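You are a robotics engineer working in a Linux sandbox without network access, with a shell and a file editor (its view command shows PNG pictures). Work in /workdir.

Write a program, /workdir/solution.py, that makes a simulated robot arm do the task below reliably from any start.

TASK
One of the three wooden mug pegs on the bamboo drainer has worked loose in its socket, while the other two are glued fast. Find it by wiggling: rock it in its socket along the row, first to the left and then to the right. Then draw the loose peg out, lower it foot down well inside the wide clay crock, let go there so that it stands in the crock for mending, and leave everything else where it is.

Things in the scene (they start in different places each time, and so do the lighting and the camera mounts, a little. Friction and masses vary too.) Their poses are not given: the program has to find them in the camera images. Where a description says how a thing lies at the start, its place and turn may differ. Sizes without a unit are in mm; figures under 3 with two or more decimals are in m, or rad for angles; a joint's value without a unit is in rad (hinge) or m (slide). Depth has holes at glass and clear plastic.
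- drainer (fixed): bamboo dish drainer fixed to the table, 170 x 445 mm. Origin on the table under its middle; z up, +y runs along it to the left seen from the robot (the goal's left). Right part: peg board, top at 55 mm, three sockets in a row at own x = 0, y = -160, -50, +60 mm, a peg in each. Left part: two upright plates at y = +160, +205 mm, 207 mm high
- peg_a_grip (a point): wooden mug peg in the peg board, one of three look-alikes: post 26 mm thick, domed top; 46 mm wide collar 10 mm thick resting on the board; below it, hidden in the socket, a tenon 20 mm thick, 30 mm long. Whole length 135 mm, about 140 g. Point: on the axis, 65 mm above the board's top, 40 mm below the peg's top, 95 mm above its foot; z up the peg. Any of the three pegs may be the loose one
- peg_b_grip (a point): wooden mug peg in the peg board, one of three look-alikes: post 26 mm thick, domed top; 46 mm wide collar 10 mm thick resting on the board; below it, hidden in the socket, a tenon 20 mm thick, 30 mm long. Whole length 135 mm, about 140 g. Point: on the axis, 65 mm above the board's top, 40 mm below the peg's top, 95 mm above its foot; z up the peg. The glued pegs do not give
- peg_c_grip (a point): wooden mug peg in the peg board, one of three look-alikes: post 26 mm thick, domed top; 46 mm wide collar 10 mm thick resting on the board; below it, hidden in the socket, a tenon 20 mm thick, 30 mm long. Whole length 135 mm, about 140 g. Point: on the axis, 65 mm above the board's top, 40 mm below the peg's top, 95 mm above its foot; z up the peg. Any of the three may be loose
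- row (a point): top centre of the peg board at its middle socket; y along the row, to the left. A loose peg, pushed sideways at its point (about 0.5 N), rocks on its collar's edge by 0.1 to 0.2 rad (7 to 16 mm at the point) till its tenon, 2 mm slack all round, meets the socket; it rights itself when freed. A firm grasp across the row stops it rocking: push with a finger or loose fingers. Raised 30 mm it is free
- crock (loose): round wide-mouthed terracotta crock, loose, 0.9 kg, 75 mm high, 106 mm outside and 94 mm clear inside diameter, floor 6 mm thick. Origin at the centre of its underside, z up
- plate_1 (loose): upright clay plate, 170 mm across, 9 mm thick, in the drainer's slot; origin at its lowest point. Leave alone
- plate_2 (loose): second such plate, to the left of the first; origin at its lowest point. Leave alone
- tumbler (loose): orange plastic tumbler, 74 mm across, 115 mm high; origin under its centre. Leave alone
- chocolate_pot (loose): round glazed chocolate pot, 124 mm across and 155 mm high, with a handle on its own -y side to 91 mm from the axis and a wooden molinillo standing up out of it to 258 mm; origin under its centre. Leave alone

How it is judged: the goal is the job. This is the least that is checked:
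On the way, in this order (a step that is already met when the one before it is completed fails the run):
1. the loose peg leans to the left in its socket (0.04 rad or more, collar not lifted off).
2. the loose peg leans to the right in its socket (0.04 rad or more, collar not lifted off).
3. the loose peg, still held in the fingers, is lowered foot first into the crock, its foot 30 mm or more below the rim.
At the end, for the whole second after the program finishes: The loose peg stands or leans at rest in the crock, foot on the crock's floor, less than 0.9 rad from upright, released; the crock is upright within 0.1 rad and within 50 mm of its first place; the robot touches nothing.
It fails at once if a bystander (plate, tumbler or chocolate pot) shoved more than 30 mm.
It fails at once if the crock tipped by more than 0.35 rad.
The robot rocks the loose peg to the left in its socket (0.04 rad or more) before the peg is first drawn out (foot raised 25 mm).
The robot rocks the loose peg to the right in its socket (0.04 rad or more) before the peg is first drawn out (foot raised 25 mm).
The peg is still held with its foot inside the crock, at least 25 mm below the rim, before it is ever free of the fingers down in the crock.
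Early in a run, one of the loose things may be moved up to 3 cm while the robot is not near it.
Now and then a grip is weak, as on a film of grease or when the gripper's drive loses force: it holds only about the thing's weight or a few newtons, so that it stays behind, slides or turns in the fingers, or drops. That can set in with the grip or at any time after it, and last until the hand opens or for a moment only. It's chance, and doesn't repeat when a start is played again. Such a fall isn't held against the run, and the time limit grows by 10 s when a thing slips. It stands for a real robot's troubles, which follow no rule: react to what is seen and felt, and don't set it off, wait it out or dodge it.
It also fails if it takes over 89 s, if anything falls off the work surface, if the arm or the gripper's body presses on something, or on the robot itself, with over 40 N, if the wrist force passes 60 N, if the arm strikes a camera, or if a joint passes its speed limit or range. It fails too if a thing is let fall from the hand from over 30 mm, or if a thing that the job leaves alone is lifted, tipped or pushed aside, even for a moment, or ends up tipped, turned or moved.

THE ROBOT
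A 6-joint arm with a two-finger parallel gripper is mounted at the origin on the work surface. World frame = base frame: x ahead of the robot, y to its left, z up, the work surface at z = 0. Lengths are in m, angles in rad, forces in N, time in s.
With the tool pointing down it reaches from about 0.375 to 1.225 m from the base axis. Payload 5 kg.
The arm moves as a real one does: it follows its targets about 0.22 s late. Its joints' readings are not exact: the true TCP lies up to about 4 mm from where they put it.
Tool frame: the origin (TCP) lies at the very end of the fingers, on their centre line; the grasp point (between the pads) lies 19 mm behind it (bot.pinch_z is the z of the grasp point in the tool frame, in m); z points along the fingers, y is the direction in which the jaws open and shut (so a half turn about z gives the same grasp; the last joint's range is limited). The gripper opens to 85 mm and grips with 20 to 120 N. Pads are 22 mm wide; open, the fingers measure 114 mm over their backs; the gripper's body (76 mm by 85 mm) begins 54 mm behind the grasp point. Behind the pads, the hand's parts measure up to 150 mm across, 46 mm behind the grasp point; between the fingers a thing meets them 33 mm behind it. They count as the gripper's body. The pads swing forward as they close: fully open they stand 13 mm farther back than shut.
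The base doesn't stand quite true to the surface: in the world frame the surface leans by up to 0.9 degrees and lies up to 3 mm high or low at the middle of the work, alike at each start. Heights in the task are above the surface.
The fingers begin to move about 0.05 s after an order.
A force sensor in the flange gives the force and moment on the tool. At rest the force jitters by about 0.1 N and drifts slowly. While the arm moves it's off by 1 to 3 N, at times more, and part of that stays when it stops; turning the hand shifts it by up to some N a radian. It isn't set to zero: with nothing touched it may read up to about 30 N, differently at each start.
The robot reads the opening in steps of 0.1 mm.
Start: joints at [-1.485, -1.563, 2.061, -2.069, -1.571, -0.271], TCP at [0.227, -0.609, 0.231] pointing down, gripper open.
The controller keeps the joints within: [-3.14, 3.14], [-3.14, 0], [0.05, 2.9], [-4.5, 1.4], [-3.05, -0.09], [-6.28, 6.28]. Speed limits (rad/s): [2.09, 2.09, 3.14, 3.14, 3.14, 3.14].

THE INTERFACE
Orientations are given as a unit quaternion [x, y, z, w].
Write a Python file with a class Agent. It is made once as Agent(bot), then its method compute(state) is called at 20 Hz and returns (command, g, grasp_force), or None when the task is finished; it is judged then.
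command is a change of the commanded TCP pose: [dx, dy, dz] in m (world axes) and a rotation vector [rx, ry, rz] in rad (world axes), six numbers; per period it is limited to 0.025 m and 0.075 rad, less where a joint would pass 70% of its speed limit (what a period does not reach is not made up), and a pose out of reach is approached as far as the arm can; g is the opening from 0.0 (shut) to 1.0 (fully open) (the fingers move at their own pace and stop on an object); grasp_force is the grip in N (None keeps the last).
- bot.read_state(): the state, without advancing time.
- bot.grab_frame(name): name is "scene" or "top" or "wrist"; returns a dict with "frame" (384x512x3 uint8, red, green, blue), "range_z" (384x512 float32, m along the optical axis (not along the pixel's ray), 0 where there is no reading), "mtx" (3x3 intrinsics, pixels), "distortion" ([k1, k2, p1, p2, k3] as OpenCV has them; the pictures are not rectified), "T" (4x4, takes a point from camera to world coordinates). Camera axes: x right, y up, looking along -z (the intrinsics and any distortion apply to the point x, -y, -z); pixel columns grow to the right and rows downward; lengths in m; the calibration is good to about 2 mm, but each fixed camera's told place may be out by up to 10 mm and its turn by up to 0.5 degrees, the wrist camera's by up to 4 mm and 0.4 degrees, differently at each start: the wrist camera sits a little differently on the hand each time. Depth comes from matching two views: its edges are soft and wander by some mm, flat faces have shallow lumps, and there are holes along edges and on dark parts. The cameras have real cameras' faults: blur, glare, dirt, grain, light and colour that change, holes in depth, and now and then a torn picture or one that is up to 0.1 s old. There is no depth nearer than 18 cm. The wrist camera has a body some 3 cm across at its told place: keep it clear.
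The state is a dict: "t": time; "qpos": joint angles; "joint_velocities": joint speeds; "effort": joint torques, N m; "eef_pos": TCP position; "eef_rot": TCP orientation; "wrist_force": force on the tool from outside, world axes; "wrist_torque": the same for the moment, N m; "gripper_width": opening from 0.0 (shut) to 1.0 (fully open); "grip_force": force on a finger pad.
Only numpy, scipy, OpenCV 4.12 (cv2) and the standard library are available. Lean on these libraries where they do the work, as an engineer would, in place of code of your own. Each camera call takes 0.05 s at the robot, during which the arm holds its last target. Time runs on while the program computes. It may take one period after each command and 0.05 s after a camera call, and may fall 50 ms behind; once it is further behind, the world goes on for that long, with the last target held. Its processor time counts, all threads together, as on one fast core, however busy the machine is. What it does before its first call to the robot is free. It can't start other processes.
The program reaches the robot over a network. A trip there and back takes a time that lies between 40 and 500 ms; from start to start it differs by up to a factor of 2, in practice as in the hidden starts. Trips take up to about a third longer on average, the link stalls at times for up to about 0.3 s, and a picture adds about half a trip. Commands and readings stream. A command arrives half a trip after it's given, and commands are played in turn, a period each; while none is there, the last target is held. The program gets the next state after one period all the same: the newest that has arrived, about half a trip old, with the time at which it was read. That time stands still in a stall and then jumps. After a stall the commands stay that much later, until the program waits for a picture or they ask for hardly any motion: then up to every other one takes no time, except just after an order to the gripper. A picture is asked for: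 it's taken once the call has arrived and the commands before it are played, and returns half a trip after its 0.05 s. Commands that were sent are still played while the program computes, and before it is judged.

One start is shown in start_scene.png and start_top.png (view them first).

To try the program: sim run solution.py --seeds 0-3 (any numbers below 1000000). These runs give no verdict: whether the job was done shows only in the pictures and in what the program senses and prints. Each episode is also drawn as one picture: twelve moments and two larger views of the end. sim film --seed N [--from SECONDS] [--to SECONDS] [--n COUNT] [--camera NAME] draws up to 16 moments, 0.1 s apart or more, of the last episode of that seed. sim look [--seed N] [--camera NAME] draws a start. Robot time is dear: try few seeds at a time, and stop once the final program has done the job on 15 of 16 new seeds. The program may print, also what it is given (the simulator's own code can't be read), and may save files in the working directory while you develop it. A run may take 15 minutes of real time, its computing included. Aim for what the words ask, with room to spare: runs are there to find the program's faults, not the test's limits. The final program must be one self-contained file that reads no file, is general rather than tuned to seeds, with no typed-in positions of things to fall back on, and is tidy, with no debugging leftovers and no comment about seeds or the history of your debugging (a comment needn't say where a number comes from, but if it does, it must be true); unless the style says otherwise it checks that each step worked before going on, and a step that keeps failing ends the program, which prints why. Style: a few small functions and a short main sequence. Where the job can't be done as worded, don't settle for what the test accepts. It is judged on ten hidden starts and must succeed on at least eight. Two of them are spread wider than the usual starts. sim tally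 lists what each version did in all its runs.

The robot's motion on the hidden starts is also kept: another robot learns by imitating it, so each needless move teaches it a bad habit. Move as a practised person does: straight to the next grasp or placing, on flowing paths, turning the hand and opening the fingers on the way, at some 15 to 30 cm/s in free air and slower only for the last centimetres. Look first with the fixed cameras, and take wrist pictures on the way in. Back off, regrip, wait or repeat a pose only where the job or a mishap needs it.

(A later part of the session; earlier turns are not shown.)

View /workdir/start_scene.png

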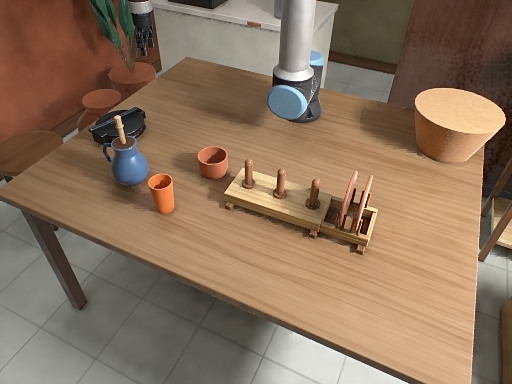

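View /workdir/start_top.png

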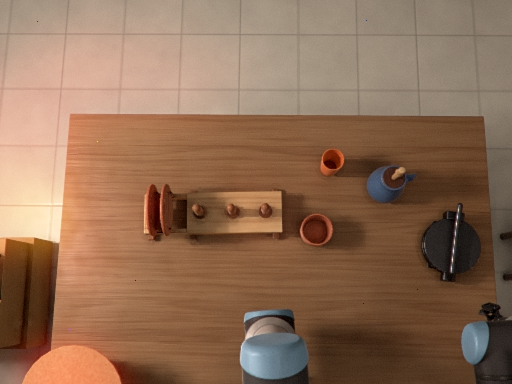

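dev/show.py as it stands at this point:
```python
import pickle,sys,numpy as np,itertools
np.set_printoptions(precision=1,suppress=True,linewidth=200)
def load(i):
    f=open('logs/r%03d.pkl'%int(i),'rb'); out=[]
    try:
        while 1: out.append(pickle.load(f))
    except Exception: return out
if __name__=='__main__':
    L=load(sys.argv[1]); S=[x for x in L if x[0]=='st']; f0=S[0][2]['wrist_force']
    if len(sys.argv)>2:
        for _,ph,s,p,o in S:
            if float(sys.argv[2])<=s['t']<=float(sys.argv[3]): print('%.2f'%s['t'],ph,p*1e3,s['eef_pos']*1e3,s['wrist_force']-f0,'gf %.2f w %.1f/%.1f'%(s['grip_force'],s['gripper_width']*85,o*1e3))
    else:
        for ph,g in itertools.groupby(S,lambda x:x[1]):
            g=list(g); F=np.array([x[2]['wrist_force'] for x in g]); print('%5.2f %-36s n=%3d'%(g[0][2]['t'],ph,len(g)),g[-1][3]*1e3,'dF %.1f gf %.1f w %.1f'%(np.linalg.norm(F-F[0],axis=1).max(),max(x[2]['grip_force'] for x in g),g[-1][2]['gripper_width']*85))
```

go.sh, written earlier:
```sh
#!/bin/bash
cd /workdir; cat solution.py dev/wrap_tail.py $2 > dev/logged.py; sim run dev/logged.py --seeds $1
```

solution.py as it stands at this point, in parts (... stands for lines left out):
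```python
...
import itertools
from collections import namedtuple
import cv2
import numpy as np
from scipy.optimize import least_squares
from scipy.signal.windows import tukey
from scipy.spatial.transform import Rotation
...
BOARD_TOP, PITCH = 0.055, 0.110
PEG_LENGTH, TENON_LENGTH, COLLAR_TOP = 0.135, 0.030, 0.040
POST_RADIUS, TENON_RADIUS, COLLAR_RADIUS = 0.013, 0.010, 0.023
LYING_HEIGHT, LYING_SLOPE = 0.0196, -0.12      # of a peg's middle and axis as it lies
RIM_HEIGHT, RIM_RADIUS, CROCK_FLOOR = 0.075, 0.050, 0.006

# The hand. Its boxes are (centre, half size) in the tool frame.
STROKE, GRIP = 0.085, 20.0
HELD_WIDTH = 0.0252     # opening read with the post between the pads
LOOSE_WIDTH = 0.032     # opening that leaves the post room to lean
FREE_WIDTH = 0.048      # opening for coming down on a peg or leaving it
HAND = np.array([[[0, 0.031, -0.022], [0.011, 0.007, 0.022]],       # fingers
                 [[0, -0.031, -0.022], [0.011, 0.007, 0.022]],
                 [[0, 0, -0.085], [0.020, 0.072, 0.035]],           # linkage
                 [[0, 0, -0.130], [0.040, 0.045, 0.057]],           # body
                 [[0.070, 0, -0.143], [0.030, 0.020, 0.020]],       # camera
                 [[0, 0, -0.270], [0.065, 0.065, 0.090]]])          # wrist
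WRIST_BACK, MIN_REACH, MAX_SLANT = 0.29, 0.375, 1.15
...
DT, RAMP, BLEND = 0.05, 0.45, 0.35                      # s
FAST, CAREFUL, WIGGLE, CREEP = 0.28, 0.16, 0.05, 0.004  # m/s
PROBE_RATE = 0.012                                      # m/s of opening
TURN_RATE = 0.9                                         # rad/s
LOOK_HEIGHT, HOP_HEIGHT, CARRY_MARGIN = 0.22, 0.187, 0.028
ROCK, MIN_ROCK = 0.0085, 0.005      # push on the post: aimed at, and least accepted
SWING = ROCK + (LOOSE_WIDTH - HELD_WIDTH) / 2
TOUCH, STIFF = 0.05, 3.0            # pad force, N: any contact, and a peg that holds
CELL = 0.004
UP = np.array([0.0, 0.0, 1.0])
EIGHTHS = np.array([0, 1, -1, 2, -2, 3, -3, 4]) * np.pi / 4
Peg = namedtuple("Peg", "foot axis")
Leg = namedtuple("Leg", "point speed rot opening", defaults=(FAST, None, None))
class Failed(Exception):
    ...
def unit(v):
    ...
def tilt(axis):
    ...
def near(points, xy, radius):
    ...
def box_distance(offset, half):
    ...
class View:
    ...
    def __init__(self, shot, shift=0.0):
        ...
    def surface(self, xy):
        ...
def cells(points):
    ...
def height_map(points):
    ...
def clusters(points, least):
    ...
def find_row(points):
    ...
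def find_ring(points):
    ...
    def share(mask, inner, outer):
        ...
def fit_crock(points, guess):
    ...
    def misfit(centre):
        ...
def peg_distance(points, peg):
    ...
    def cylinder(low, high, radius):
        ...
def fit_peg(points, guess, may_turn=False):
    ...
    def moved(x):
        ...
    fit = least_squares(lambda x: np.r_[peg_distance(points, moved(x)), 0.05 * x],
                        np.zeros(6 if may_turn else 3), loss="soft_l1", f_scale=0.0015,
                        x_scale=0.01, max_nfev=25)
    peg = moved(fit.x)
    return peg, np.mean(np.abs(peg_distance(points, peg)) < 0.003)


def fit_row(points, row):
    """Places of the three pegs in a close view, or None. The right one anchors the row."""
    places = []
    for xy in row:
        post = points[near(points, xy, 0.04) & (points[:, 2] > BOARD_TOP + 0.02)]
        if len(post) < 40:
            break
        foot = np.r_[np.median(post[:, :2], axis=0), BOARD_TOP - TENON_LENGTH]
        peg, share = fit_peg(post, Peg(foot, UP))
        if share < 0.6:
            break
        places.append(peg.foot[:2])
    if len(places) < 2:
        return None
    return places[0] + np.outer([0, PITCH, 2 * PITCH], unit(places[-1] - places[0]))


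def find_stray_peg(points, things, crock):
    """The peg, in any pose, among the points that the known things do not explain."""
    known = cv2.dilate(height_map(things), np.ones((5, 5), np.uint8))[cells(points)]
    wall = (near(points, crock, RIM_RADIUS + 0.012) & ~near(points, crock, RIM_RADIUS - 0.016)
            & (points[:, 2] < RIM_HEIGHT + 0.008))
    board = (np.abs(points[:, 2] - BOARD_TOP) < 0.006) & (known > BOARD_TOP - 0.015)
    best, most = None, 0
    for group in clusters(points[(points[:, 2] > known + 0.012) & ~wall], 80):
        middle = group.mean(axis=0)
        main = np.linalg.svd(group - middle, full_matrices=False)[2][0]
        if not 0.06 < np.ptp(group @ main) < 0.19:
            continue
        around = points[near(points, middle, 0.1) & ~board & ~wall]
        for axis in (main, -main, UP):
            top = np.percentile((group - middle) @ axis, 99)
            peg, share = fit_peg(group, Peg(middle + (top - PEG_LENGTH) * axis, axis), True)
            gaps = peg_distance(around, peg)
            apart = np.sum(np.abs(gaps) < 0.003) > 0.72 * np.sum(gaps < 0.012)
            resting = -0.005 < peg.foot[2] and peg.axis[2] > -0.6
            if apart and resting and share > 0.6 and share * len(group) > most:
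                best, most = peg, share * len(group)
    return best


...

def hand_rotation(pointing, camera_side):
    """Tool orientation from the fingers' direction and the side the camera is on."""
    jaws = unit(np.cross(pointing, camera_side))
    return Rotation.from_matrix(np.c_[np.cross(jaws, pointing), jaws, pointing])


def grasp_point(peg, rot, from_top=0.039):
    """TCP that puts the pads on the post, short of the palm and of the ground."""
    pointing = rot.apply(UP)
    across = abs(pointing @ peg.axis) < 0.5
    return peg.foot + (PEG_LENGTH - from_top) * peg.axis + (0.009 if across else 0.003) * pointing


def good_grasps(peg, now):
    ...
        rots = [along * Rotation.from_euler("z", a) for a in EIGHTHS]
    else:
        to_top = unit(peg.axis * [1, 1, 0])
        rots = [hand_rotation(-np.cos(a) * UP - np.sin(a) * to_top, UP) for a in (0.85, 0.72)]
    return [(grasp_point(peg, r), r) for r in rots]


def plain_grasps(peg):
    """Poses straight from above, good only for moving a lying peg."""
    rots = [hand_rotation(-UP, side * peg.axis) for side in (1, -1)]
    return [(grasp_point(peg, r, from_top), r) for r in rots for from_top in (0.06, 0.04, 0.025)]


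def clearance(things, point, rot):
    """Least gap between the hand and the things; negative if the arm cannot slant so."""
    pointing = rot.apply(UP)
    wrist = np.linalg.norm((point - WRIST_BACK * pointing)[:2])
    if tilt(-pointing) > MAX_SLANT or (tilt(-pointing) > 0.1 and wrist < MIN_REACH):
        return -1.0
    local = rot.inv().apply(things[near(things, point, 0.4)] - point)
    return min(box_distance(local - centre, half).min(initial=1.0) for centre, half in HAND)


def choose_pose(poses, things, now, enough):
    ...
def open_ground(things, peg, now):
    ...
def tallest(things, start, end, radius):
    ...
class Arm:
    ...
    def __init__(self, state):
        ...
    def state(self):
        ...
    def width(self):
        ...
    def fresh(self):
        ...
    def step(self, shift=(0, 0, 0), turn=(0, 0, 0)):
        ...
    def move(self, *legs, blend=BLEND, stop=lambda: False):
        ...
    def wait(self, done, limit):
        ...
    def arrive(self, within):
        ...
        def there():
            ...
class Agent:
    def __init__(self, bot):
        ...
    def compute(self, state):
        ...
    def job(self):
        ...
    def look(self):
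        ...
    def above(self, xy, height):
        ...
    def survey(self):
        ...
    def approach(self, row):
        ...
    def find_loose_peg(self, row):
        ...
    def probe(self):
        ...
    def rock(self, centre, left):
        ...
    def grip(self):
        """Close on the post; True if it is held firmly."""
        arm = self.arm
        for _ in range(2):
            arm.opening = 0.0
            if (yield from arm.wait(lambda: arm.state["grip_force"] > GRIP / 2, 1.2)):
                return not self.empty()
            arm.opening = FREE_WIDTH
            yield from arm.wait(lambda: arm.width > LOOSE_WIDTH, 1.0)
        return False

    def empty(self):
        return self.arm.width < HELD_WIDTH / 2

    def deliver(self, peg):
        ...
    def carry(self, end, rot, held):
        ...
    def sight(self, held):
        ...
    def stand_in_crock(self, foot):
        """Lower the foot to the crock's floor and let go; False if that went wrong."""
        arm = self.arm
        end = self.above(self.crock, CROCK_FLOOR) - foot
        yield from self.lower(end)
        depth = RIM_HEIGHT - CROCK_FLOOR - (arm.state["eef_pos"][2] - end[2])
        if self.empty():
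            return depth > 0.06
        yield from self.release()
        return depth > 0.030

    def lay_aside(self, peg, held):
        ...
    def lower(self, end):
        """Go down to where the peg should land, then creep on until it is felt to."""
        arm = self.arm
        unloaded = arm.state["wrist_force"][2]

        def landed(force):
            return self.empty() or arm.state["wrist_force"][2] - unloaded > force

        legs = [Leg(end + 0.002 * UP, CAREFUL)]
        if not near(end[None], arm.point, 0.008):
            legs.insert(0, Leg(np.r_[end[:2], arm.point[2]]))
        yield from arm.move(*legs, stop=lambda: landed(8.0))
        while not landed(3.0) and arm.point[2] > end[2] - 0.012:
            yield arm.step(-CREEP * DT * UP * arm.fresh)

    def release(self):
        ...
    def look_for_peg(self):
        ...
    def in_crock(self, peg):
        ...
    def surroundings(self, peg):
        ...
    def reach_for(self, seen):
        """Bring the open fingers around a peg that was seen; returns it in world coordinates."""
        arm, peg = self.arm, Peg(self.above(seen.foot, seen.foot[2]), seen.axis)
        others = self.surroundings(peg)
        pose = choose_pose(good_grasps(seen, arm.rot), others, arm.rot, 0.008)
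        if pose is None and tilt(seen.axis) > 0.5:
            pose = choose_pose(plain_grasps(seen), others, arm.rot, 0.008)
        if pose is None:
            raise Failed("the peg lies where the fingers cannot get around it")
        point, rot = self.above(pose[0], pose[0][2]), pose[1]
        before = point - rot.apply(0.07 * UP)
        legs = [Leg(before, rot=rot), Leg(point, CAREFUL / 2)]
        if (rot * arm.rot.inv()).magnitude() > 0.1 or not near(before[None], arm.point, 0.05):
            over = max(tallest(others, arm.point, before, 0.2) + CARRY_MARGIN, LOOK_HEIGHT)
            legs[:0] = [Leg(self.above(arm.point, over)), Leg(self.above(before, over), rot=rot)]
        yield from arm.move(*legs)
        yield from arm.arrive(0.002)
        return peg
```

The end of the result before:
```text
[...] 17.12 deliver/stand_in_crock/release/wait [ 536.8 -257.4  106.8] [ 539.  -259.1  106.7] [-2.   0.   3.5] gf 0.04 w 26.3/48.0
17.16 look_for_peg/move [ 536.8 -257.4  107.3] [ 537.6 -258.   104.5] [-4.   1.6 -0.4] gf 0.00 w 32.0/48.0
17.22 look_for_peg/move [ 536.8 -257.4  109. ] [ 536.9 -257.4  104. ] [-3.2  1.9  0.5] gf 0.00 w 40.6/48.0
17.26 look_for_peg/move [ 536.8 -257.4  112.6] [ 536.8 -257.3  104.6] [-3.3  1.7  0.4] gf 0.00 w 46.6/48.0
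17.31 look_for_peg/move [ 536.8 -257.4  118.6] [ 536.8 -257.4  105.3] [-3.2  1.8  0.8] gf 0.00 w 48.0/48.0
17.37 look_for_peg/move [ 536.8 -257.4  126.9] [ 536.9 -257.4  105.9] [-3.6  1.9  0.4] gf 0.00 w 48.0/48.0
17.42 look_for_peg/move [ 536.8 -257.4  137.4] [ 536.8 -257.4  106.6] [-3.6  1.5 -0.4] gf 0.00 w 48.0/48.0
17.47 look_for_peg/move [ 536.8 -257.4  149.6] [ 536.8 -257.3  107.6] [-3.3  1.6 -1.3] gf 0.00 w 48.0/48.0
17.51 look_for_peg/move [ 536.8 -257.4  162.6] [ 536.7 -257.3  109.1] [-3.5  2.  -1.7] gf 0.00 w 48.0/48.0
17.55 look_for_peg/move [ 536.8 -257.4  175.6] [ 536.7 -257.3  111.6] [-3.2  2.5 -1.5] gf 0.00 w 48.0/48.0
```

```bash
cd /workdir; python3 dev/show.py 6 33.9 34.8; python3 dev/show.py 7 29.6 30.5; python3 dev/show.py 7 37.7 38.6; python3 dev/show.py 8 17.8 18.4; sim film --seed 3 --from 33.7 --to 35.2 --n 6 --camera wrist
```

```text
33.93 grip/wait [404.6  22.3  13.6] [404.4  21.8  14.3] [-3.8 -1.8 -0.8] gf 0.00 w 48.0/0.0
33.97 grip/wait [404.6  22.3  13.6] [404.4  22.   14.1] [-3.5 -2.  -0.8] gf 0.00 w 48.0/0.0
34.03 grip/wait [404.6  22.3  13.6] [404.5  22.1  13.9] [-3.7 -2.  -0.8] gf 0.00 w 47.4/0.0
34.09 grip/wait [404.6  22.3  13.6] [404.5  22.2  13.8] [-3.8 -2.1 -0.9] gf 0.00 w 39.7/0.0
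34.13 grip/wait [404.6  22.3  13.6] [404.5  22.2  13.7] [-3.7 -2.  -1.1] gf 0.00 w 33.6/0.0
34.19 deliver/carry/move [404.6  22.3  14.1] [404.5  22.3  13.7] [-5.1 -4.1  2.4] gf 13.81 w 25.0/0.0
34.23 deliver/carry/move [404.6  22.3  15.7] [404.6  22.2  13.7] [-5.2 -2.8  2.2] gf 19.95 w 24.6/0.0
34.27 deliver/carry/move [404.6  22.3  19.3] [404.6  22.2  13.7] [-4.8 -3.   2.5] gf 19.98 w 24.6/0.0
34.33 deliver/carry/move [404.6  22.3  25.2] [404.6  22.2  13.7] [-5.2 -2.8  2.8] gf 20.01 w 24.6/0.0
34.39 deliver/carry/move [404.6  22.3  33.5] [404.6  22.2  13.7] [-4.7 -3.   1.5] gf 20.07 w 24.6/0.0
34.43 deliver/carry/move [404.6  22.3  44.1] [404.6  22.2  13.7] [-4.5 -2.8  0.9] gf 20.04 w 24.6/0.0
34.48 deliver/carry/move [404.6  22.3  56.6] [404.6  22.3  13.8] [-3.3 -1.9 -1.8] gf 11.15 w 25.1/0.0
34.52 deliver/carry/move [404.6  22.3  70.3] [404.5  22.3  14.2] [-3.  -1.6 -1.7] gf 9.75 w 25.2/0.0
34.59 deliver/carry/move [404.6  22.3  84.4] [404.5  22.4  15.9] [-3.4 -1.9 -2.3] gf 6.69 w 25.2/0.0
34.63 deliver/carry/move [404.6  22.3  98.5] [404.5  22.4  18.1] [-3.5 -1.9 -2. ] gf 2.44 w 25.2/0.0
34.68 deliver/carry/move [404.6  22.3 112.5] [404.5  22.3  22.1] [-4.2 -2.   0.7] gf 4.49 w 22.2/0.0
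34.73 deliver/carry/move [404.6  22.3 126.6] [404.7  22.2  28. ] [-3.7 -2.4 -3.3] gf 0.00 w 14.6/0.0
34.78 deliver/carry/arrive/wait [404.6  22.3 126.6] [404.7  22.1  35.6] [-3.9 -2.2 -3.2] gf 0.00 w 6.6/0.0
29.62 grip/wait [ 595.6 -153.     8.4] [ 595.7 -152.9    8.6] [2.8 8.4 0.5] gf 0.00 w 47.4/0.0
29.67 grip/wait [ 595.6 -153.     8.4] [ 595.7 -152.9    8.5] [2.7 8.  0.2] gf 0.00 w 42.1/0.0
29.73 grip/wait [ 595.6 -153.     8.4] [ 595.7 -153.     8.5] [ 2.9  8.3 -0. ] gf 0.00 w 33.6/0.0
29.76 grip/wait [ 595.6 -153.     8.4] [ 595.6 -152.9    8.4] [2.  8.8 0.1] gf 0.01 w 28.6/0.0
29.82 deliver/carry/move [ 595.6 -153.     8.8] [ 595.7 -153.     8.5] [2.9 8.4 1.1] gf 21.82 w 25.0/0.0
29.84 deliver/carry/move [ 595.6 -153.    10.5] [ 595.7 -153.     8.5] [2.7 8.  1.3] gf 21.82 w 25.0/0.0
29.92 deliver/carry/move [ 595.6 -153.    14. ] [ 595.7 -153.1    8.5] [3.  8.3 1.1] gf 21.83 w 25.0/0.0
29.97 deliver/carry/move [ 595.6 -153.    19.9] [ 595.7 -153.     8.5] [2.8 8.4 1.3] gf 21.83 w 25.0/0.0
30.02 deliver/carry/move [ 595.6 -153.    28.2] [ 595.7 -153.     8.5] [3.2 7.9 1. ] gf 21.60 w 25.0/0.0
30.06 deliver/carry/move [ 595.6 -153.    38.8] [ 595.7 -153.     8.5] [ 2.7  8.1 -0.4] gf 10.39 w 25.3/0.0
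30.09 deliver/carry/move [ 595.6 -153.    51.3] [ 595.6 -153.     8.5] [ 3.   8.  -0.6] gf 9.10 w 25.4/0.0
30.18 deliver/carry/move [ 595.6 -153.    65. ] [ 595.5 -152.9    9.3] [ 2.9  8.3 -1. ] gf 7.78 w 25.4/0.0
30.23 deliver/carry/move [ 595.6 -153.    79. ] [ 595.4 -153.    10.9] [ 3.2  8.3 -1.5] gf 6.91 w 25.4/0.0
30.27 deliver/carry/move [ 595.6 -153.    93.1] [ 595.4 -152.9   13.2] [ 3.7  8.4 -1.9] gf 5.46 w 25.4/0.0
30.32 deliver/carry/move [ 595.6 -153.   107.2] [ 595.4 -153.    18.5] [ 2.7  9.2 -1.7] gf 2.64 w 24.8/0.0
30.38 deliver/carry/move [ 595.6 -153.   121.2] [ 595.5 -153.    25. ] [ 3.4  9.5 -1. ] gf 0.54 w 18.6/0.0
30.41 deliver/carry/move [ 595.6 -153.   135.3] [ 595.5 -153.    30.4] [ 2.7  8.5 -2.5] gf 0.00 w 13.3/0.0
30.45 deliver/carry/arrive/wait [ 595.6 -153.   135.3] [ 595.6 -153.    38.2] [ 3.7  8.4 -1.7] gf 0.00 w 6.6/0.0
37.73 grip/wait [ 597.2 -155.6    8.3] [ 597.3 -155.5    8.5] [3.2 8.7 0.2] gf 0.00 w 43.3/0.0
37.76 grip/wait [ 597.2 -155.6    8.3] [ 597.3 -155.6    8.5] [ 3.2  8.7 -0.1] gf 0.00 w 38.5/0.0
37.81 grip/wait [ 597.2 -155.6    8.3] [ 597.3 -155.6    8.4] [ 2.4 11.9  0.2] gf 0.56 w 31.1/0.0
37.87 deliver/carry/move [ 597.2 -155.6    8.8] [ 597.2 -155.6    8.4] [3.4 7.9 1. ] gf 21.89 w 24.8/0.0
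37.93 deliver/carry/move [ 597.2 -155.6   10.4] [ 597.3 -155.6    8.4] [3.2 8.4 1. ] gf 21.89 w 24.8/0.0
37.98 deliver/carry/move [ 597.2 -155.6   14. ] [ 597.3 -155.6    8.4] [3.2 8.2 1.2] gf 21.89 w 24.8/0.0
38.02 deliver/carry/move [ 597.2 -155.6   19.8] [ 597.3 -155.7    8.4] [3.1 8.7 1.3] gf 21.90 w 24.8/0.0
38.08 deliver/carry/move [ 597.2 -155.6   28.1] [ 597.3 -155.6    8.4] [3.3 8.5 1.3] gf 21.90 w 24.8/0.0
38.13 deliver/carry/move [ 597.2 -155.6   38.7] [ 597.3 -155.6    8.4] [3.3 8.2 0.7] gf 21.88 w 24.8/0.0
38.17 deliver/carry/move [ 597.2 -155.6   51.2] [ 597.3 -155.6    8.5] [ 3.5  8.  -1. ] gf 21.80 w 24.8/0.0
38.20 deliver/carry/move [ 597.2 -155.6   64.9] [ 597.2 -155.6    8.7] [ 3.5  8.  -1.3] gf 21.77 w 24.8/0.0
38.28 deliver/carry/move [ 597.2 -155.6   78.9] [ 597.  -155.5   10.5] [ 2.8  8.1 -2.1] gf 21.68 w 24.8/0.0
38.33 deliver/carry/move [ 597.2 -155.6   93. ] [ 597.  -155.5   12.6] [ 3.2  7.9 -3.4] gf 21.68 w 24.8/0.0
38.38 deliver/carry/move [ 597.2 -155.6  107.1] [ 597.  -155.5   17.4] [ 3.7  8.1 -3.5] gf 21.68 w 24.8/0.0
38.41 deliver/carry/move [ 597.2 -155.6  121.1] [ 596.9 -155.5   20.3] [ 3.5  8.1 -3.3] gf 21.68 w 24.8/0.0
38.47 deliver/carry/move [ 597.2 -155.6  135.2] [ 597.  -155.5   28.8] [ 2.3  9.1 -3.3] gf 21.68 w 24.8/0.0
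38.52 deliver/carry/move [ 597.2 -155.6  148.8] [ 597.1 -155.6   39.7] [ 1.7  8.5 -2.2] gf 21.68 w 24.8/0.0
38.58 deliver/carry/move [ 597.2 -155.6  161.3] [ 597.3 -155.6   52.6] [ 3.   7.5 -3.1] gf 21.68 w 24.8/0.0
17.81 grip/wait [508.6 169.1 121.1] [508.6 169.1 121.3] [-7.5 -1.4  0.2] gf 0.00 w 44.5/0.0
17.86 grip/wait [508.6 169.1 121.1] [508.6 169.1 121.2] [-6.9 -1.3  0.1] gf 0.00 w 37.3/0.0
17.89 grip/wait [508.6 169.1 121.1] [508.6 169.1 121.2] [-7.2 -1.3  0. ] gf 0.00 w 32.3/0.0
17.94 deliver/carry/move [508.6 169.1 121.5] [508.7 169.1 121.1] [-9.7 -4.1 11.8] gf 22.61 w 25.2/0.0
18.01 deliver/carry/move [508.6 169.1 123. ] [508.7 169.1 121.2] [-8.7 -1.9  3.5] gf 20.33 w 25.2/0.0
18.03 deliver/carry/move [508.6 169.1 126.4] [508.8 169.1 121.2] [-8.7 -1.7  3.6] gf 20.33 w 25.2/0.0
18.10 deliver/carry/move [508.6 169.1 132. ] [508.8 169.1 121.2] [-8.5 -2.1  3.9] gf 20.34 w 25.2/0.0
18.16 deliver/carry/move [508.6 169.1 139.9] [508.8 169.  121.2] [-8.6 -2.3  3.6] gf 20.35 w 25.2/0.0
18.21 deliver/carry/move [508.6 169.1 150.1] [508.7 169.1 121.2] [-8.3 -1.9  2.2] gf 20.34 w 25.2/0.0
18.24 deliver/carry/move [508.6 169.1 162.1] [508.7 169.1 121.3] [-7.5 -1.1 -1.6] gf 20.00 w 25.2/0.0
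18.31 deliver/carry/move [508.6 169.1 175.4] [508.5 169.1 121.8] [-7.4 -1.3 -1.4] gf 20.01 w 25.2/0.0
18.36 deliver/carry/move [508.6 169.1 189.2] [508.4 169.1 123.3] [-8.  -1.5 -2.3] gf 20.01 w 25.2/0.0
picture: /workdir/pics/part_0_3.png
```

View /workdir/pics/part_0_3.png

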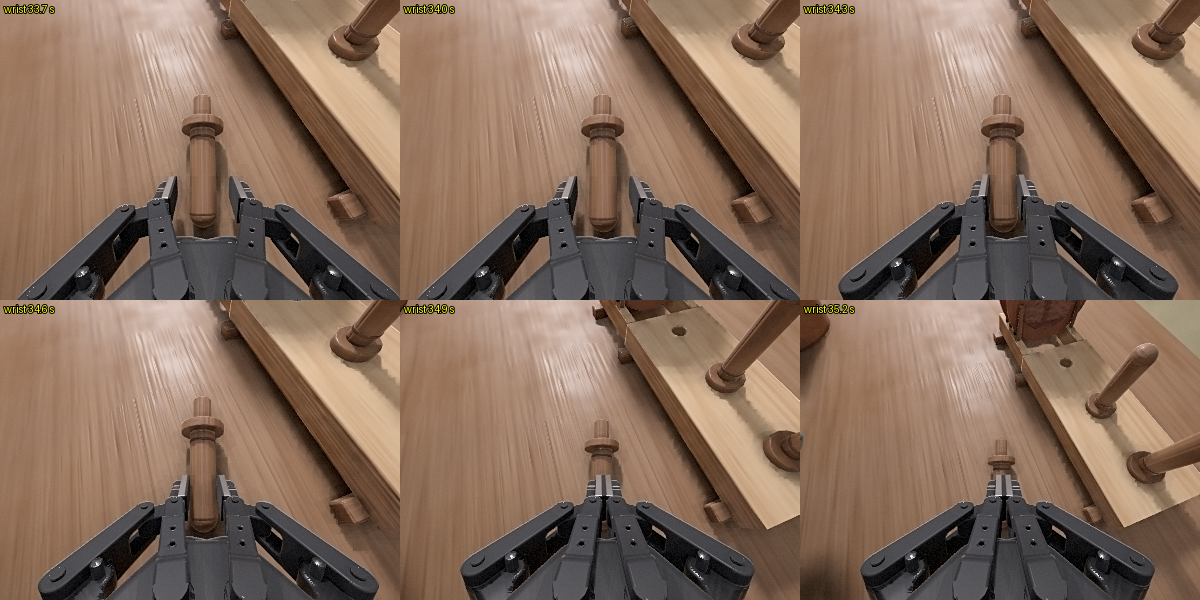

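```bash
cd /workdir; python3 - <<'E'
s=open('solution.py').read()
def cut(a,b,new):
    global s
    i=s.index(a); j=s.index(b,i) if b else len(s)
    s=s[:i]+new+s[j:]
def rep(a,b):
    global s
    assert a in s,a
    s=s.replace(a,b)
cut("def fit_row(","def find_stray_peg(",'''def fit_row(points, row):
    """Places of the three pegs from those that show in a close view, or None."""
    seen = {}
    for i, xy in enumerate(row):
        post = points[near(points, xy, 0.04) & (points[:, 2] > BOARD_TOP + 0.02)]
        if len(post) > 60:
            foot = np.r_[np.median(post[:, :2], axis=0), BOARD_TOP - TENON_LENGTH]
            peg, share = fit_peg(post, Peg(foot, UP))
            if share > 0.6:
                seen[i] = peg.foot[:2]
    if len(seen) < 2:
        return None
    first, last = min(seen), max(seen)
    return seen[first] + np.outer(np.arange(3) - first, PITCH * unit(seen[last] - seen[first]))


''')
rep("(0.009 if across else 0.003)","(0.009 if across else 0.005)")
rep("def grasp_point(peg, rot, from_top=0.039)","def grasp_point(peg, rot, from_top=0.037)")
cut("def plain_grasps(","def clearance(",'''def plain_grasps(peg):
    """Poses straight from above for a peg that leans or lies."""
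    rots = [hand_rotation(-UP, side * peg.axis) for side in (1, -1)]
    places = (0.06, 0.04, 0.025) if tilt(peg.axis) > 1.0 else (0.03,)
    return [(grasp_point(peg, r, from_top), r) for r in rots for from_top in places]


''')
rep("tilt(seen.axis) > 0.5","tilt(seen.axis) > 0.1")
rep("end[2] - 0.012","end[2] - 0.009")
rep("            arm.opening = 0.0\n","            arm.opening = SQUEEZE_WIDTH\n")
rep("LOOSE_WIDTH = 0.032 ","SQUEEZE_WIDTH = 0.017   # opening ordered for the grip\nLOOSE_WIDTH = 0.032 ")
rep('''        return self.arm.width < HELD_WIDTH / 2''','''        """The fingers have closed past the post's width with nothing between them."""
        return self.arm.width < HELD_WIDTH - 0.004 and self.arm.state["grip_force"] < TOUCH''')
rep('''        if self.empty():
            return depth > 0.06
        yield from self.release()
        return depth > 0.030
''','''        held = not self.empty()
        yield from self.release()
        return held and depth > 0.035
''')
open('solution.py','w').write(s)
E
(cat dev/inj.py; echo "def WHEN(s,st,ph): return st['eef_pos'][2]>0.2 or 'lower' in ph") > dev/inj_d.py
(cat dev/inj.py; echo "def WHEN(s,st,ph): return 'arrive' in ph") > dev/inj_e.py
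dev/go.sh 8-10 dev/inj_d.py; dev/go.sh 11-12 dev/inj_e.py
```

```text
seed 8: ran (32.59 s, 0.21 s of it while the program computed)
  peaks (forces smoothed over 0.04 s; joint_speed as a share of its limit): {'wrist_N': 23.43, 'joint_speed': 0.36}
  printed:
    log 12
    The right peg is fast.
    The middle peg is fast.
    The left peg gives.
    Rocked it 8.3 mm left and 7.8 mm right.
    INJECT at 16.67 [0.584 0.358 0.211]
    The peg is not standing in the crock yet; taking it again.
    The loose peg stands in the crock.
    cam_err 0.1 mm
seed 9: ran (35.29 s, 0.87 s of it while the program computed)
  peaks (forces smoothed over 0.04 s; joint_speed as a share of its limit): {'wrist_N': 14.86, 'joint_speed': 0.48}
  printed:
    log 10
    The right peg is fast.
    The middle peg is fast.
    The left peg gives.
    Rocked it 8.2 mm left and 7.5 mm right.
    INJECT at 15.94 [0.644 0.082 0.215]
    The peg is not standing in the crock yet; taking it again.
    The loose peg stands in the crock.
    cam_err -2.5 mm
seed 10: ran (22.81 s, 0.37 s of it while the program computed)
  peaks (forces smoothed over 0.04 s; joint_speed as a share of its limit): {'wrist_N': 11.97, 'joint_speed': 0.31}
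  printed:
    log 11
    The right peg gives.
    Rocked it 9.9 mm left and 7.5 mm right.
    INJECT at 11.67 [ 0.375 -0.234  0.187]
    The peg is not standing in the crock yet; taking it again.
    The loose peg stands in the crock.
    cam_err 3.5 mm
seed 8 drawn, picture: /workdir/pics/film_28_8.png
seed 9 drawn, picture: /workdir/pics/film_28_9.png
seed 10 drawn, picture: /workdir/pics/film_28_10.png
3 run
seed 11: ran (25.29 s, 0.17 s of it while the program computed)
  peaks (forces smoothed over 0.04 s; joint_speed as a share of its limit): {'wrist_N': 10.4, 'joint_speed': 0.34}
  printed:
    log 13
    The right peg gives.
    Rocked it 8.3 mm left and 7.9 mm right.
    INJECT at 12.54 [ 0.483 -0.353  0.193]
    The peg is not standing in the crock yet; taking it again.
    The loose peg stands in the crock.
    cam_err -1.3 mm
seed 12: ran (22.52 s, 0.28 s of it while the program computed)
  peaks (forces smoothed over 0.04 s; joint_speed as a share of its limit): {'wrist_N': 9.15, 'joint_speed': 0.31}
  printed:
    log 14
    The right peg gives.
    Rocked it 8.7 mm left and 7.8 mm right.
    INJECT at 10.09 [ 0.531 -0.179  0.197]
    The peg is not standing in the crock yet; taking it again.
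    The loose peg stands in the crock.
    cam_err 0.8 mm
seed 11 drawn, picture: /workdir/pics/film_30_11.png
seed 12 drawn, picture: /workdir/pics/film_30_12.png
2 run
```

View /workdir/pics/film_28_9.png

View /workdir/pics/film_28_8.png

```bash
cd /workdir; for i in 10 11 12 13 14; do python3 dev/show.py $i | sed -n '/grip.wait/,$p' | grep -v arrive; echo; done
cat > dev/margin.py <<'E'
import sys; sys.path.insert(0,'.'); sys.path.insert(0,'dev')
import solution as S, numpy as np
from show import load
fp=S.fit_peg; shares=[]
def spy(p,g,t=False):
    r=fp(p,g,t); shares.append((len(p),round(float(r[1]),2))); return r
S.fit_peg=spy
for i in map(int,sys.argv[1:]):
    L=load(i); shots=[(k,x) for k,x in enumerate(L) if x[0]=='shot']
    v=S.View(shots[0][1][2]); p=v.points[v.points[:,2]>0.025]; row=S.find_row(p); c,sc=S.find_ring(p)
    w=[(k,x) for k,x in shots if x[1]=='wrist']
    shares.clear(); r=S.fit_row(S.View(w[0][1][2]).points,row); out=f'{i} nshots {len(shots)} ring {sc:.2f} row {shares} d {((r-row).mean(0)*1e3).round()}'
    v=S.View(w[1][1][2]); c0=c+(r-row).mean(0); cc=S.fit_crock(v.points,c0); P=v.points
    if cc is not None:
        rim=P[(abs(P[:,2]-0.073)<0.009)&(abs(np.linalg.norm(P[:,:2]-cc,axis=1)-0.05)<0.005)]; d=rim[:,:2]-cc
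        out+=f' crock moved {((cc-c0)*1e3).round()} n {len(rim)} sect {len(np.unique(np.arctan2(d[:,1],d[:,0])//(np.pi/12)))}'
    st=L[w[1][0]-1]; tcp=st[3]-v.surface(st[3])*S.UP; foot=tcp-[0,0,0.093]
    own=P[S.near(P,foot,0.035)&(P[:,2]>max(foot[2]-0.03,0.085))]
    if len(own)>10: pg,sh=fp(own,S.Peg(foot,S.UP)); out+=f' held n {len(own)} {sh:.2f} {((pg.foot-tcp)*1e3).round(1)}'
    print(out)
E
python3 dev/margin.py 0 1 2 9 10 11 12 13 14
```

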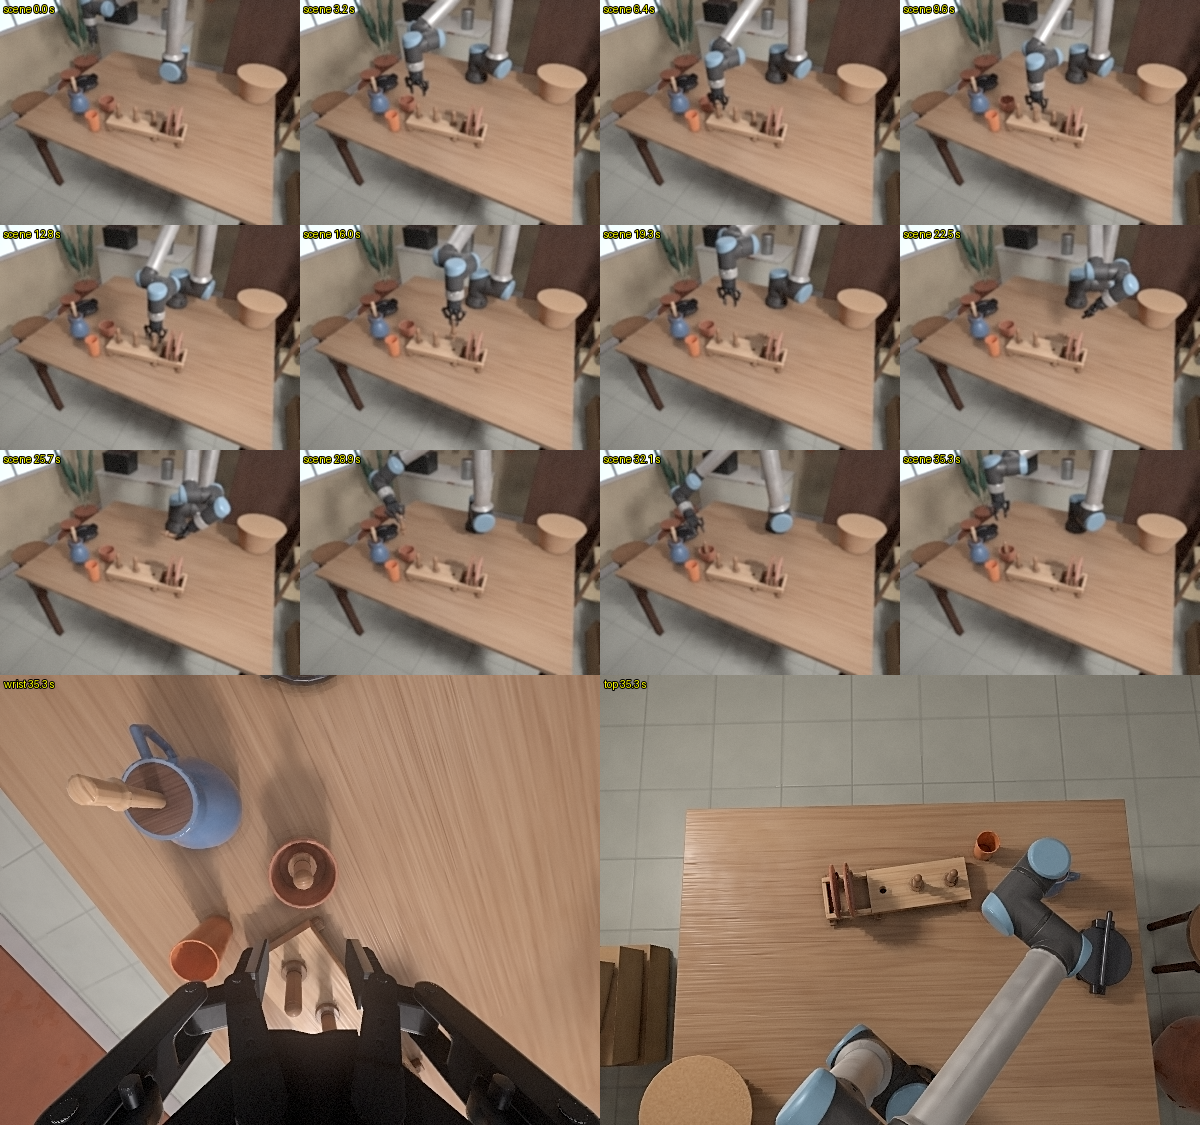

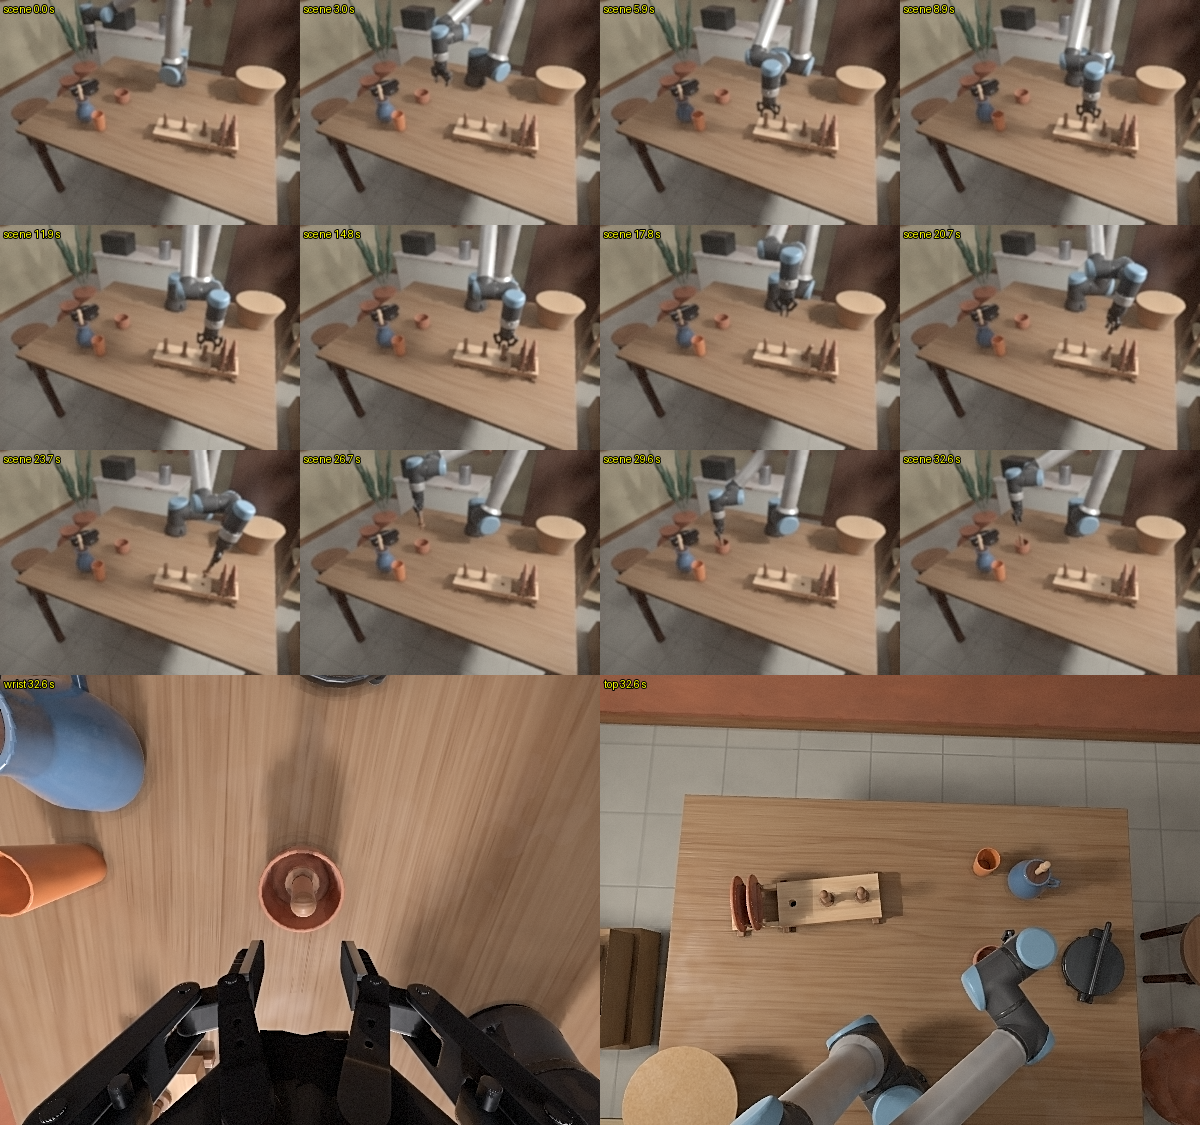

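```text
14.84 grip/wait                            n=  5 [642.9  81.9 116.5] dF 1.4 gf 0.7 w 26.1
15.08 deliver/carry/move                   n= 29 [619.7 -72.1 286.1] dF 4.1 gf 20.8 w 24.4
16.93 look_for_peg/move                    n=  9 [619.7 -72.1 297.8] dF 1.3 gf 0.0 w 48.0
17.74 look_for_peg/wait                    n= 12 [619.7 -72.1 297.8] dF 0.5 gf 0.0 w 48.0
19.07 reach_for/move                       n= 87 [450.3 140.2   7.9] dF 7.0 gf 0.0 w 48.0
24.15 grip/wait                            n=  6 [450.3 140.2   7.9] dF 0.8 gf 0.0 w 32.3
24.45 deliver/carry/move                   n= 69 [ 582.5 -283.5  281.2] dF 9.4 gf 22.1 w 25.0
28.24 deliver/stand_in_crock/lower/move    n= 34 [ 576.2 -292.4   96.4] dF 2.7 gf 22.0 w 25.0
30.11 deliver/stand_in_crock/lower         n= 17 [ 576.2 -292.4   93. ] dF 1.1 gf 22.0 w 25.0
30.96 deliver/stand_in_crock/release       n=  1 [ 576.2 -292.4   93.7] dF 0.0 gf 22.0 w 25.0
31.00 deliver/stand_in_crock/release/wait  n=  3 [ 576.2 -292.4   93.7] dF 7.5 gf 22.8 w 25.0
31.18 look_for_peg/move                    n= 50 [ 576.2 -292.4  293.3] dF 2.7 gf 0.0 w 48.0
33.66                                      n=  1 [ 576.2 -292.4  293.3] dF 0.0 gf 0.0 w 48.0

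 8.92 grip/wait                            n=  5 [644.5  25.1 115.6] dF 1.0 gf 0.0 w 30.6
 9.17 deliver/carry/move                   n= 43 [ 370.1 -237.8  186.5] dF 4.3 gf 21.1 w 25.3
11.67 deliver/stand_in_crock/lower/move    n= 12 [ 367.9 -243.1  120.4] dF 3.4 gf 20.9 w 25.5
12.51 deliver/stand_in_crock/release       n=  1 [ 367.9 -243.1  140.4] dF 0.0 gf 0.0 w 17.8
12.55 deliver/stand_in_crock/release/wait  n=  4 [ 367.9 -243.1  140.4] dF 3.6 gf 0.0 w 22.9
12.75 look_for_peg/move                    n= 13 [ 367.9 -243.1  213.8] dF 1.1 gf 0.0 w 48.0
13.69 reach_for/move                       n= 32 [ 370.8 -237.1   92.8] dF 1.9 gf 0.0 w 48.0
15.89 grip/wait                            n=  7 [ 370.8 -237.1   92.8] dF 0.9 gf 0.1 w 26.1
16.24 deliver/carry/move                   n= 18 [ 368.4 -245.1  189.7] dF 5.5 gf 21.5 w 25.3
17.25 deliver/stand_in_crock/lower/move    n= 20 [ 367.5 -245.9   97.4] dF 1.6 gf 21.0 w 25.3
18.44 deliver/stand_in_crock/lower         n= 29 [ 367.5 -245.9   91.6] dF 1.5 gf 21.0 w 25.3
19.90 deliver/stand_in_crock/release       n=  1 [ 367.5 -245.9   92.2] dF 0.0 gf 21.5 w 25.3
19.94 deliver/stand_in_crock/release/wait  n=  3 [ 367.5 -245.9   92.2] dF 7.1 gf 22.9 w 25.3
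20.09 look_for_peg/move                    n= 17 [ 367.5 -245.9  213.7] dF 2.9 gf 0.0 w 48.0
21.15                                      n=  1 [ 367.5 -245.9  213.7] dF 0.0 gf 0.0 w 48.0

15.57 grip/wait                            n=  5 [583.2 357.8 120.7] dF 0.9 gf 0.0 w 27.3
15.81 deliver/carry/move                   n= 29 [544.5 208.5 283. ] dF 5.2 gf 20.8 w 26.8
17.77 look_for_peg/wait                    n=  6 [544.5 208.5 283. ] dF 0.7 gf 0.0 w 27.8
18.32 reach_for/move                       n= 73 [577.6 377.6 128.9] dF 14.1 gf 0.0 w 48.0
22.64 grip/wait                            n=  6 [577.6 377.6 128.9] dF 1.1 gf 0.0 w 33.6
22.95 deliver/carry/move                   n= 68 [ 419.9 -264.5  279.4] dF 5.3 gf 23.2 w 25.2
26.69 deliver/stand_in_crock/lower/move    n= 34 [ 417.  -277.8   99.1] dF 1.7 gf 22.0 w 25.2
28.57 deliver/stand_in_crock/lower         n= 22 [ 417.  -277.8   94.7] dF 1.5 gf 22.0 w 25.2
29.67 deliver/stand_in_crock/release       n=  1 [ 417.  -277.8   95.4] dF 0.0 gf 22.4 w 25.2
29.71 deliver/stand_in_crock/release/wait  n=  3 [ 417.  -277.8   95.4] dF 6.9 gf 23.4 w 25.2
29.87 look_for_peg/move                    n= 17 [ 417.  -277.8  217.6] dF 2.4 gf 0.0 w 48.0
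30.97                                      n=  1 [ 417.  -277.8  217.6] dF 0.0 gf 0.0 w 48.0

 9.71 grip/wait                            n=  6 [480.1  80.8 115.7] dF 0.7 gf 0.0 w 27.3
 9.99 deliver/carry/move                   n= 51 [ 482.7 -406.4  192.5] dF 5.0 gf 21.1 w 25.3
12.85 look_for_peg/move                    n=  9 [ 482.7 -406.4  212.8] dF 0.8 gf 0.0 w 48.0
13.78 look_for_peg/wait                    n=  6 [ 482.7 -406.4  212.8] dF 0.9 gf 0.0 w 48.0
14.35 reach_for/move                       n= 55 [ 477.1 -445.2   87.8] dF 5.9 gf 0.0 w 48.0
17.81 grip/wait                            n=  8 [ 477.1 -445.2   87.8] dF 5.2 gf 2.5 w 27.3
18.21 deliver/carry/move                   n= 26 [ 481.9 -402.6  188.8] dF 5.4 gf 21.5 w 25.3
19.76 deliver/stand_in_crock/lower/move    n= 19 [ 483.3 -402.3   97.1] dF 2.4 gf 19.7 w 25.3
20.98 deliver/stand_in_crock/lower         n= 21 [ 483.3 -402.3   92.9] dF 1.8 gf 19.7 w 25.3
22.03 deliver/stand_in_crock/release       n=  1 [ 483.3 -402.3   93.6] dF 0.0 gf 19.9 w 25.3
22.08 deliver/stand_in_crock/release/wait  n=  5 [ 483.3 -402.3   93.6] dF 6.9 gf 20.8 w 25.9
22.29 look_for_peg/move                    n= 17 [ 483.3 -402.3  212.9] dF 2.4 gf 0.0 w 48.0
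23.48                                      n=  1 [ 483.3 -402.3  212.9] dF 0.0 gf 0.0 w 48.0

 8.43 grip/wait                            n=  5 [470.3 -63.7 118.7] dF 0.8 gf 0.0 w 29.6
 8.69 deliver/carry/move                   n= 28 [ 549.8 -216.8  196.3] dF 4.3 gf 20.8 w 25.2
10.33 look_for_peg/move                    n= 10 [ 549.8 -216.8  219.4] dF 1.6 gf 0.0 w 48.0
11.22 look_for_peg/wait                    n=  6 [ 549.8 -216.8  219.4] dF 1.2 gf 0.0 w 48.0
11.82 reach_for/move                       n= 57 [ 561.5 -258.3   91.9] dF 2.2 gf 0.0 w 48.0
15.28 grip/wait                            n=  8 [ 561.5 -258.3   91.9] dF 0.9 gf 0.0 w 29.8
15.68 deliver/carry/move                   n= 29 [ 548.5 -217.6  198.3] dF 3.7 gf 24.2 w 25.1
17.23 deliver/stand_in_crock/lower/move    n= 20 [ 547.2 -215.2  104. ] dF 2.8 gf 23.2 w 25.1
18.49 deliver/stand_in_crock/lower         n= 21 [ 547.2 -215.2   99.8] dF 1.7 gf 23.2 w 25.1
19.54 deliver/stand_in_crock/release       n=  1 [ 547.2 -215.2  100.4] dF 0.0 gf 23.5 w 25.1
19.59 deliver/stand_in_crock/release/wait  n=  4 [ 547.2 -215.2  100.4] dF 4.5 gf 23.9 w 25.6
19.78 look_for_peg/move                    n= 16 [ 547.2 -215.2  219.3] dF 1.7 gf 0.0 w 48.0
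20.83                                      n=  1 [ 547.2 -215.2  219.3] dF 0.0 gf 0.0 w 48.0

0 nshots 4 ring 0.93 row [(757, 0.99), (957, 1.0), (1484, 1.0)] d [ 12. -11.] crock moved [-5.  1.] n 367 sect 17 held n 978 0.98 [  0.9   6.3 -92.9]
1 nshots 4 ring 0.97 row [(781, 0.99), (985, 1.0), (1552, 1.0)] d [-2. -2.] crock moved [-0.  3.] n 393 sect 17 held n 981 0.99 [  0.7   0.6 -94.2]
2 nshots 4 ring 0.94 row [(692, 0.99), (911, 0.99), (1366, 1.0)] d [-4. -0.] crock moved [-9. -3.] n 398 sect 17 held n 990 0.98 [  0.5   1.4 -92.9]
9 nshots 4 ring 0.94 row [(782, 0.99), (1072, 1.0), (1646, 0.99)] d [6. 7.] crock moved [-4.  2.] n 391 sect 17 held n 962 0.99 [  0.7   3.  -93.8]
10 nshots 8 ring 0.95 row [(773, 1.0), (1023, 1.0), (1556, 0.99)] d [-2. -4.] crock moved [-5.  6.] n 739 sect 24
11 nshots 6 ring 0.99 row [(750, 0.99), (1040, 1.0), (1603, 0.99)] d [6. 2.] crock moved [-2. -3.] n 787 sect 18 held n 1002 0.97 [  1.6   4.2 -93.2]
12 nshots 6 ring 0.96 row [(729, 1.0), (1015, 1.0), (1529, 1.0)] d [ 6. 10.] crock moved [-2.  2.] n 713 sect 24
13 nshots 7 ring 0.92 row [(725, 0.99), (985, 1.0), (1545, 1.0)] d [15.  2.] crock moved [-1.  3.] n 1040 sect 24 held n 769 0.49 [ 16.1  -8.  -94.8]
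14 nshots 7 ring 0.99 row [(751, 0.98), (917, 1.0), (1433, 0.99)] d [ 6. -9.] crock moved [-1.  1.] n 1052 sect 24 held n 855 0.56 [   3.4   -5.  -110. ]
```

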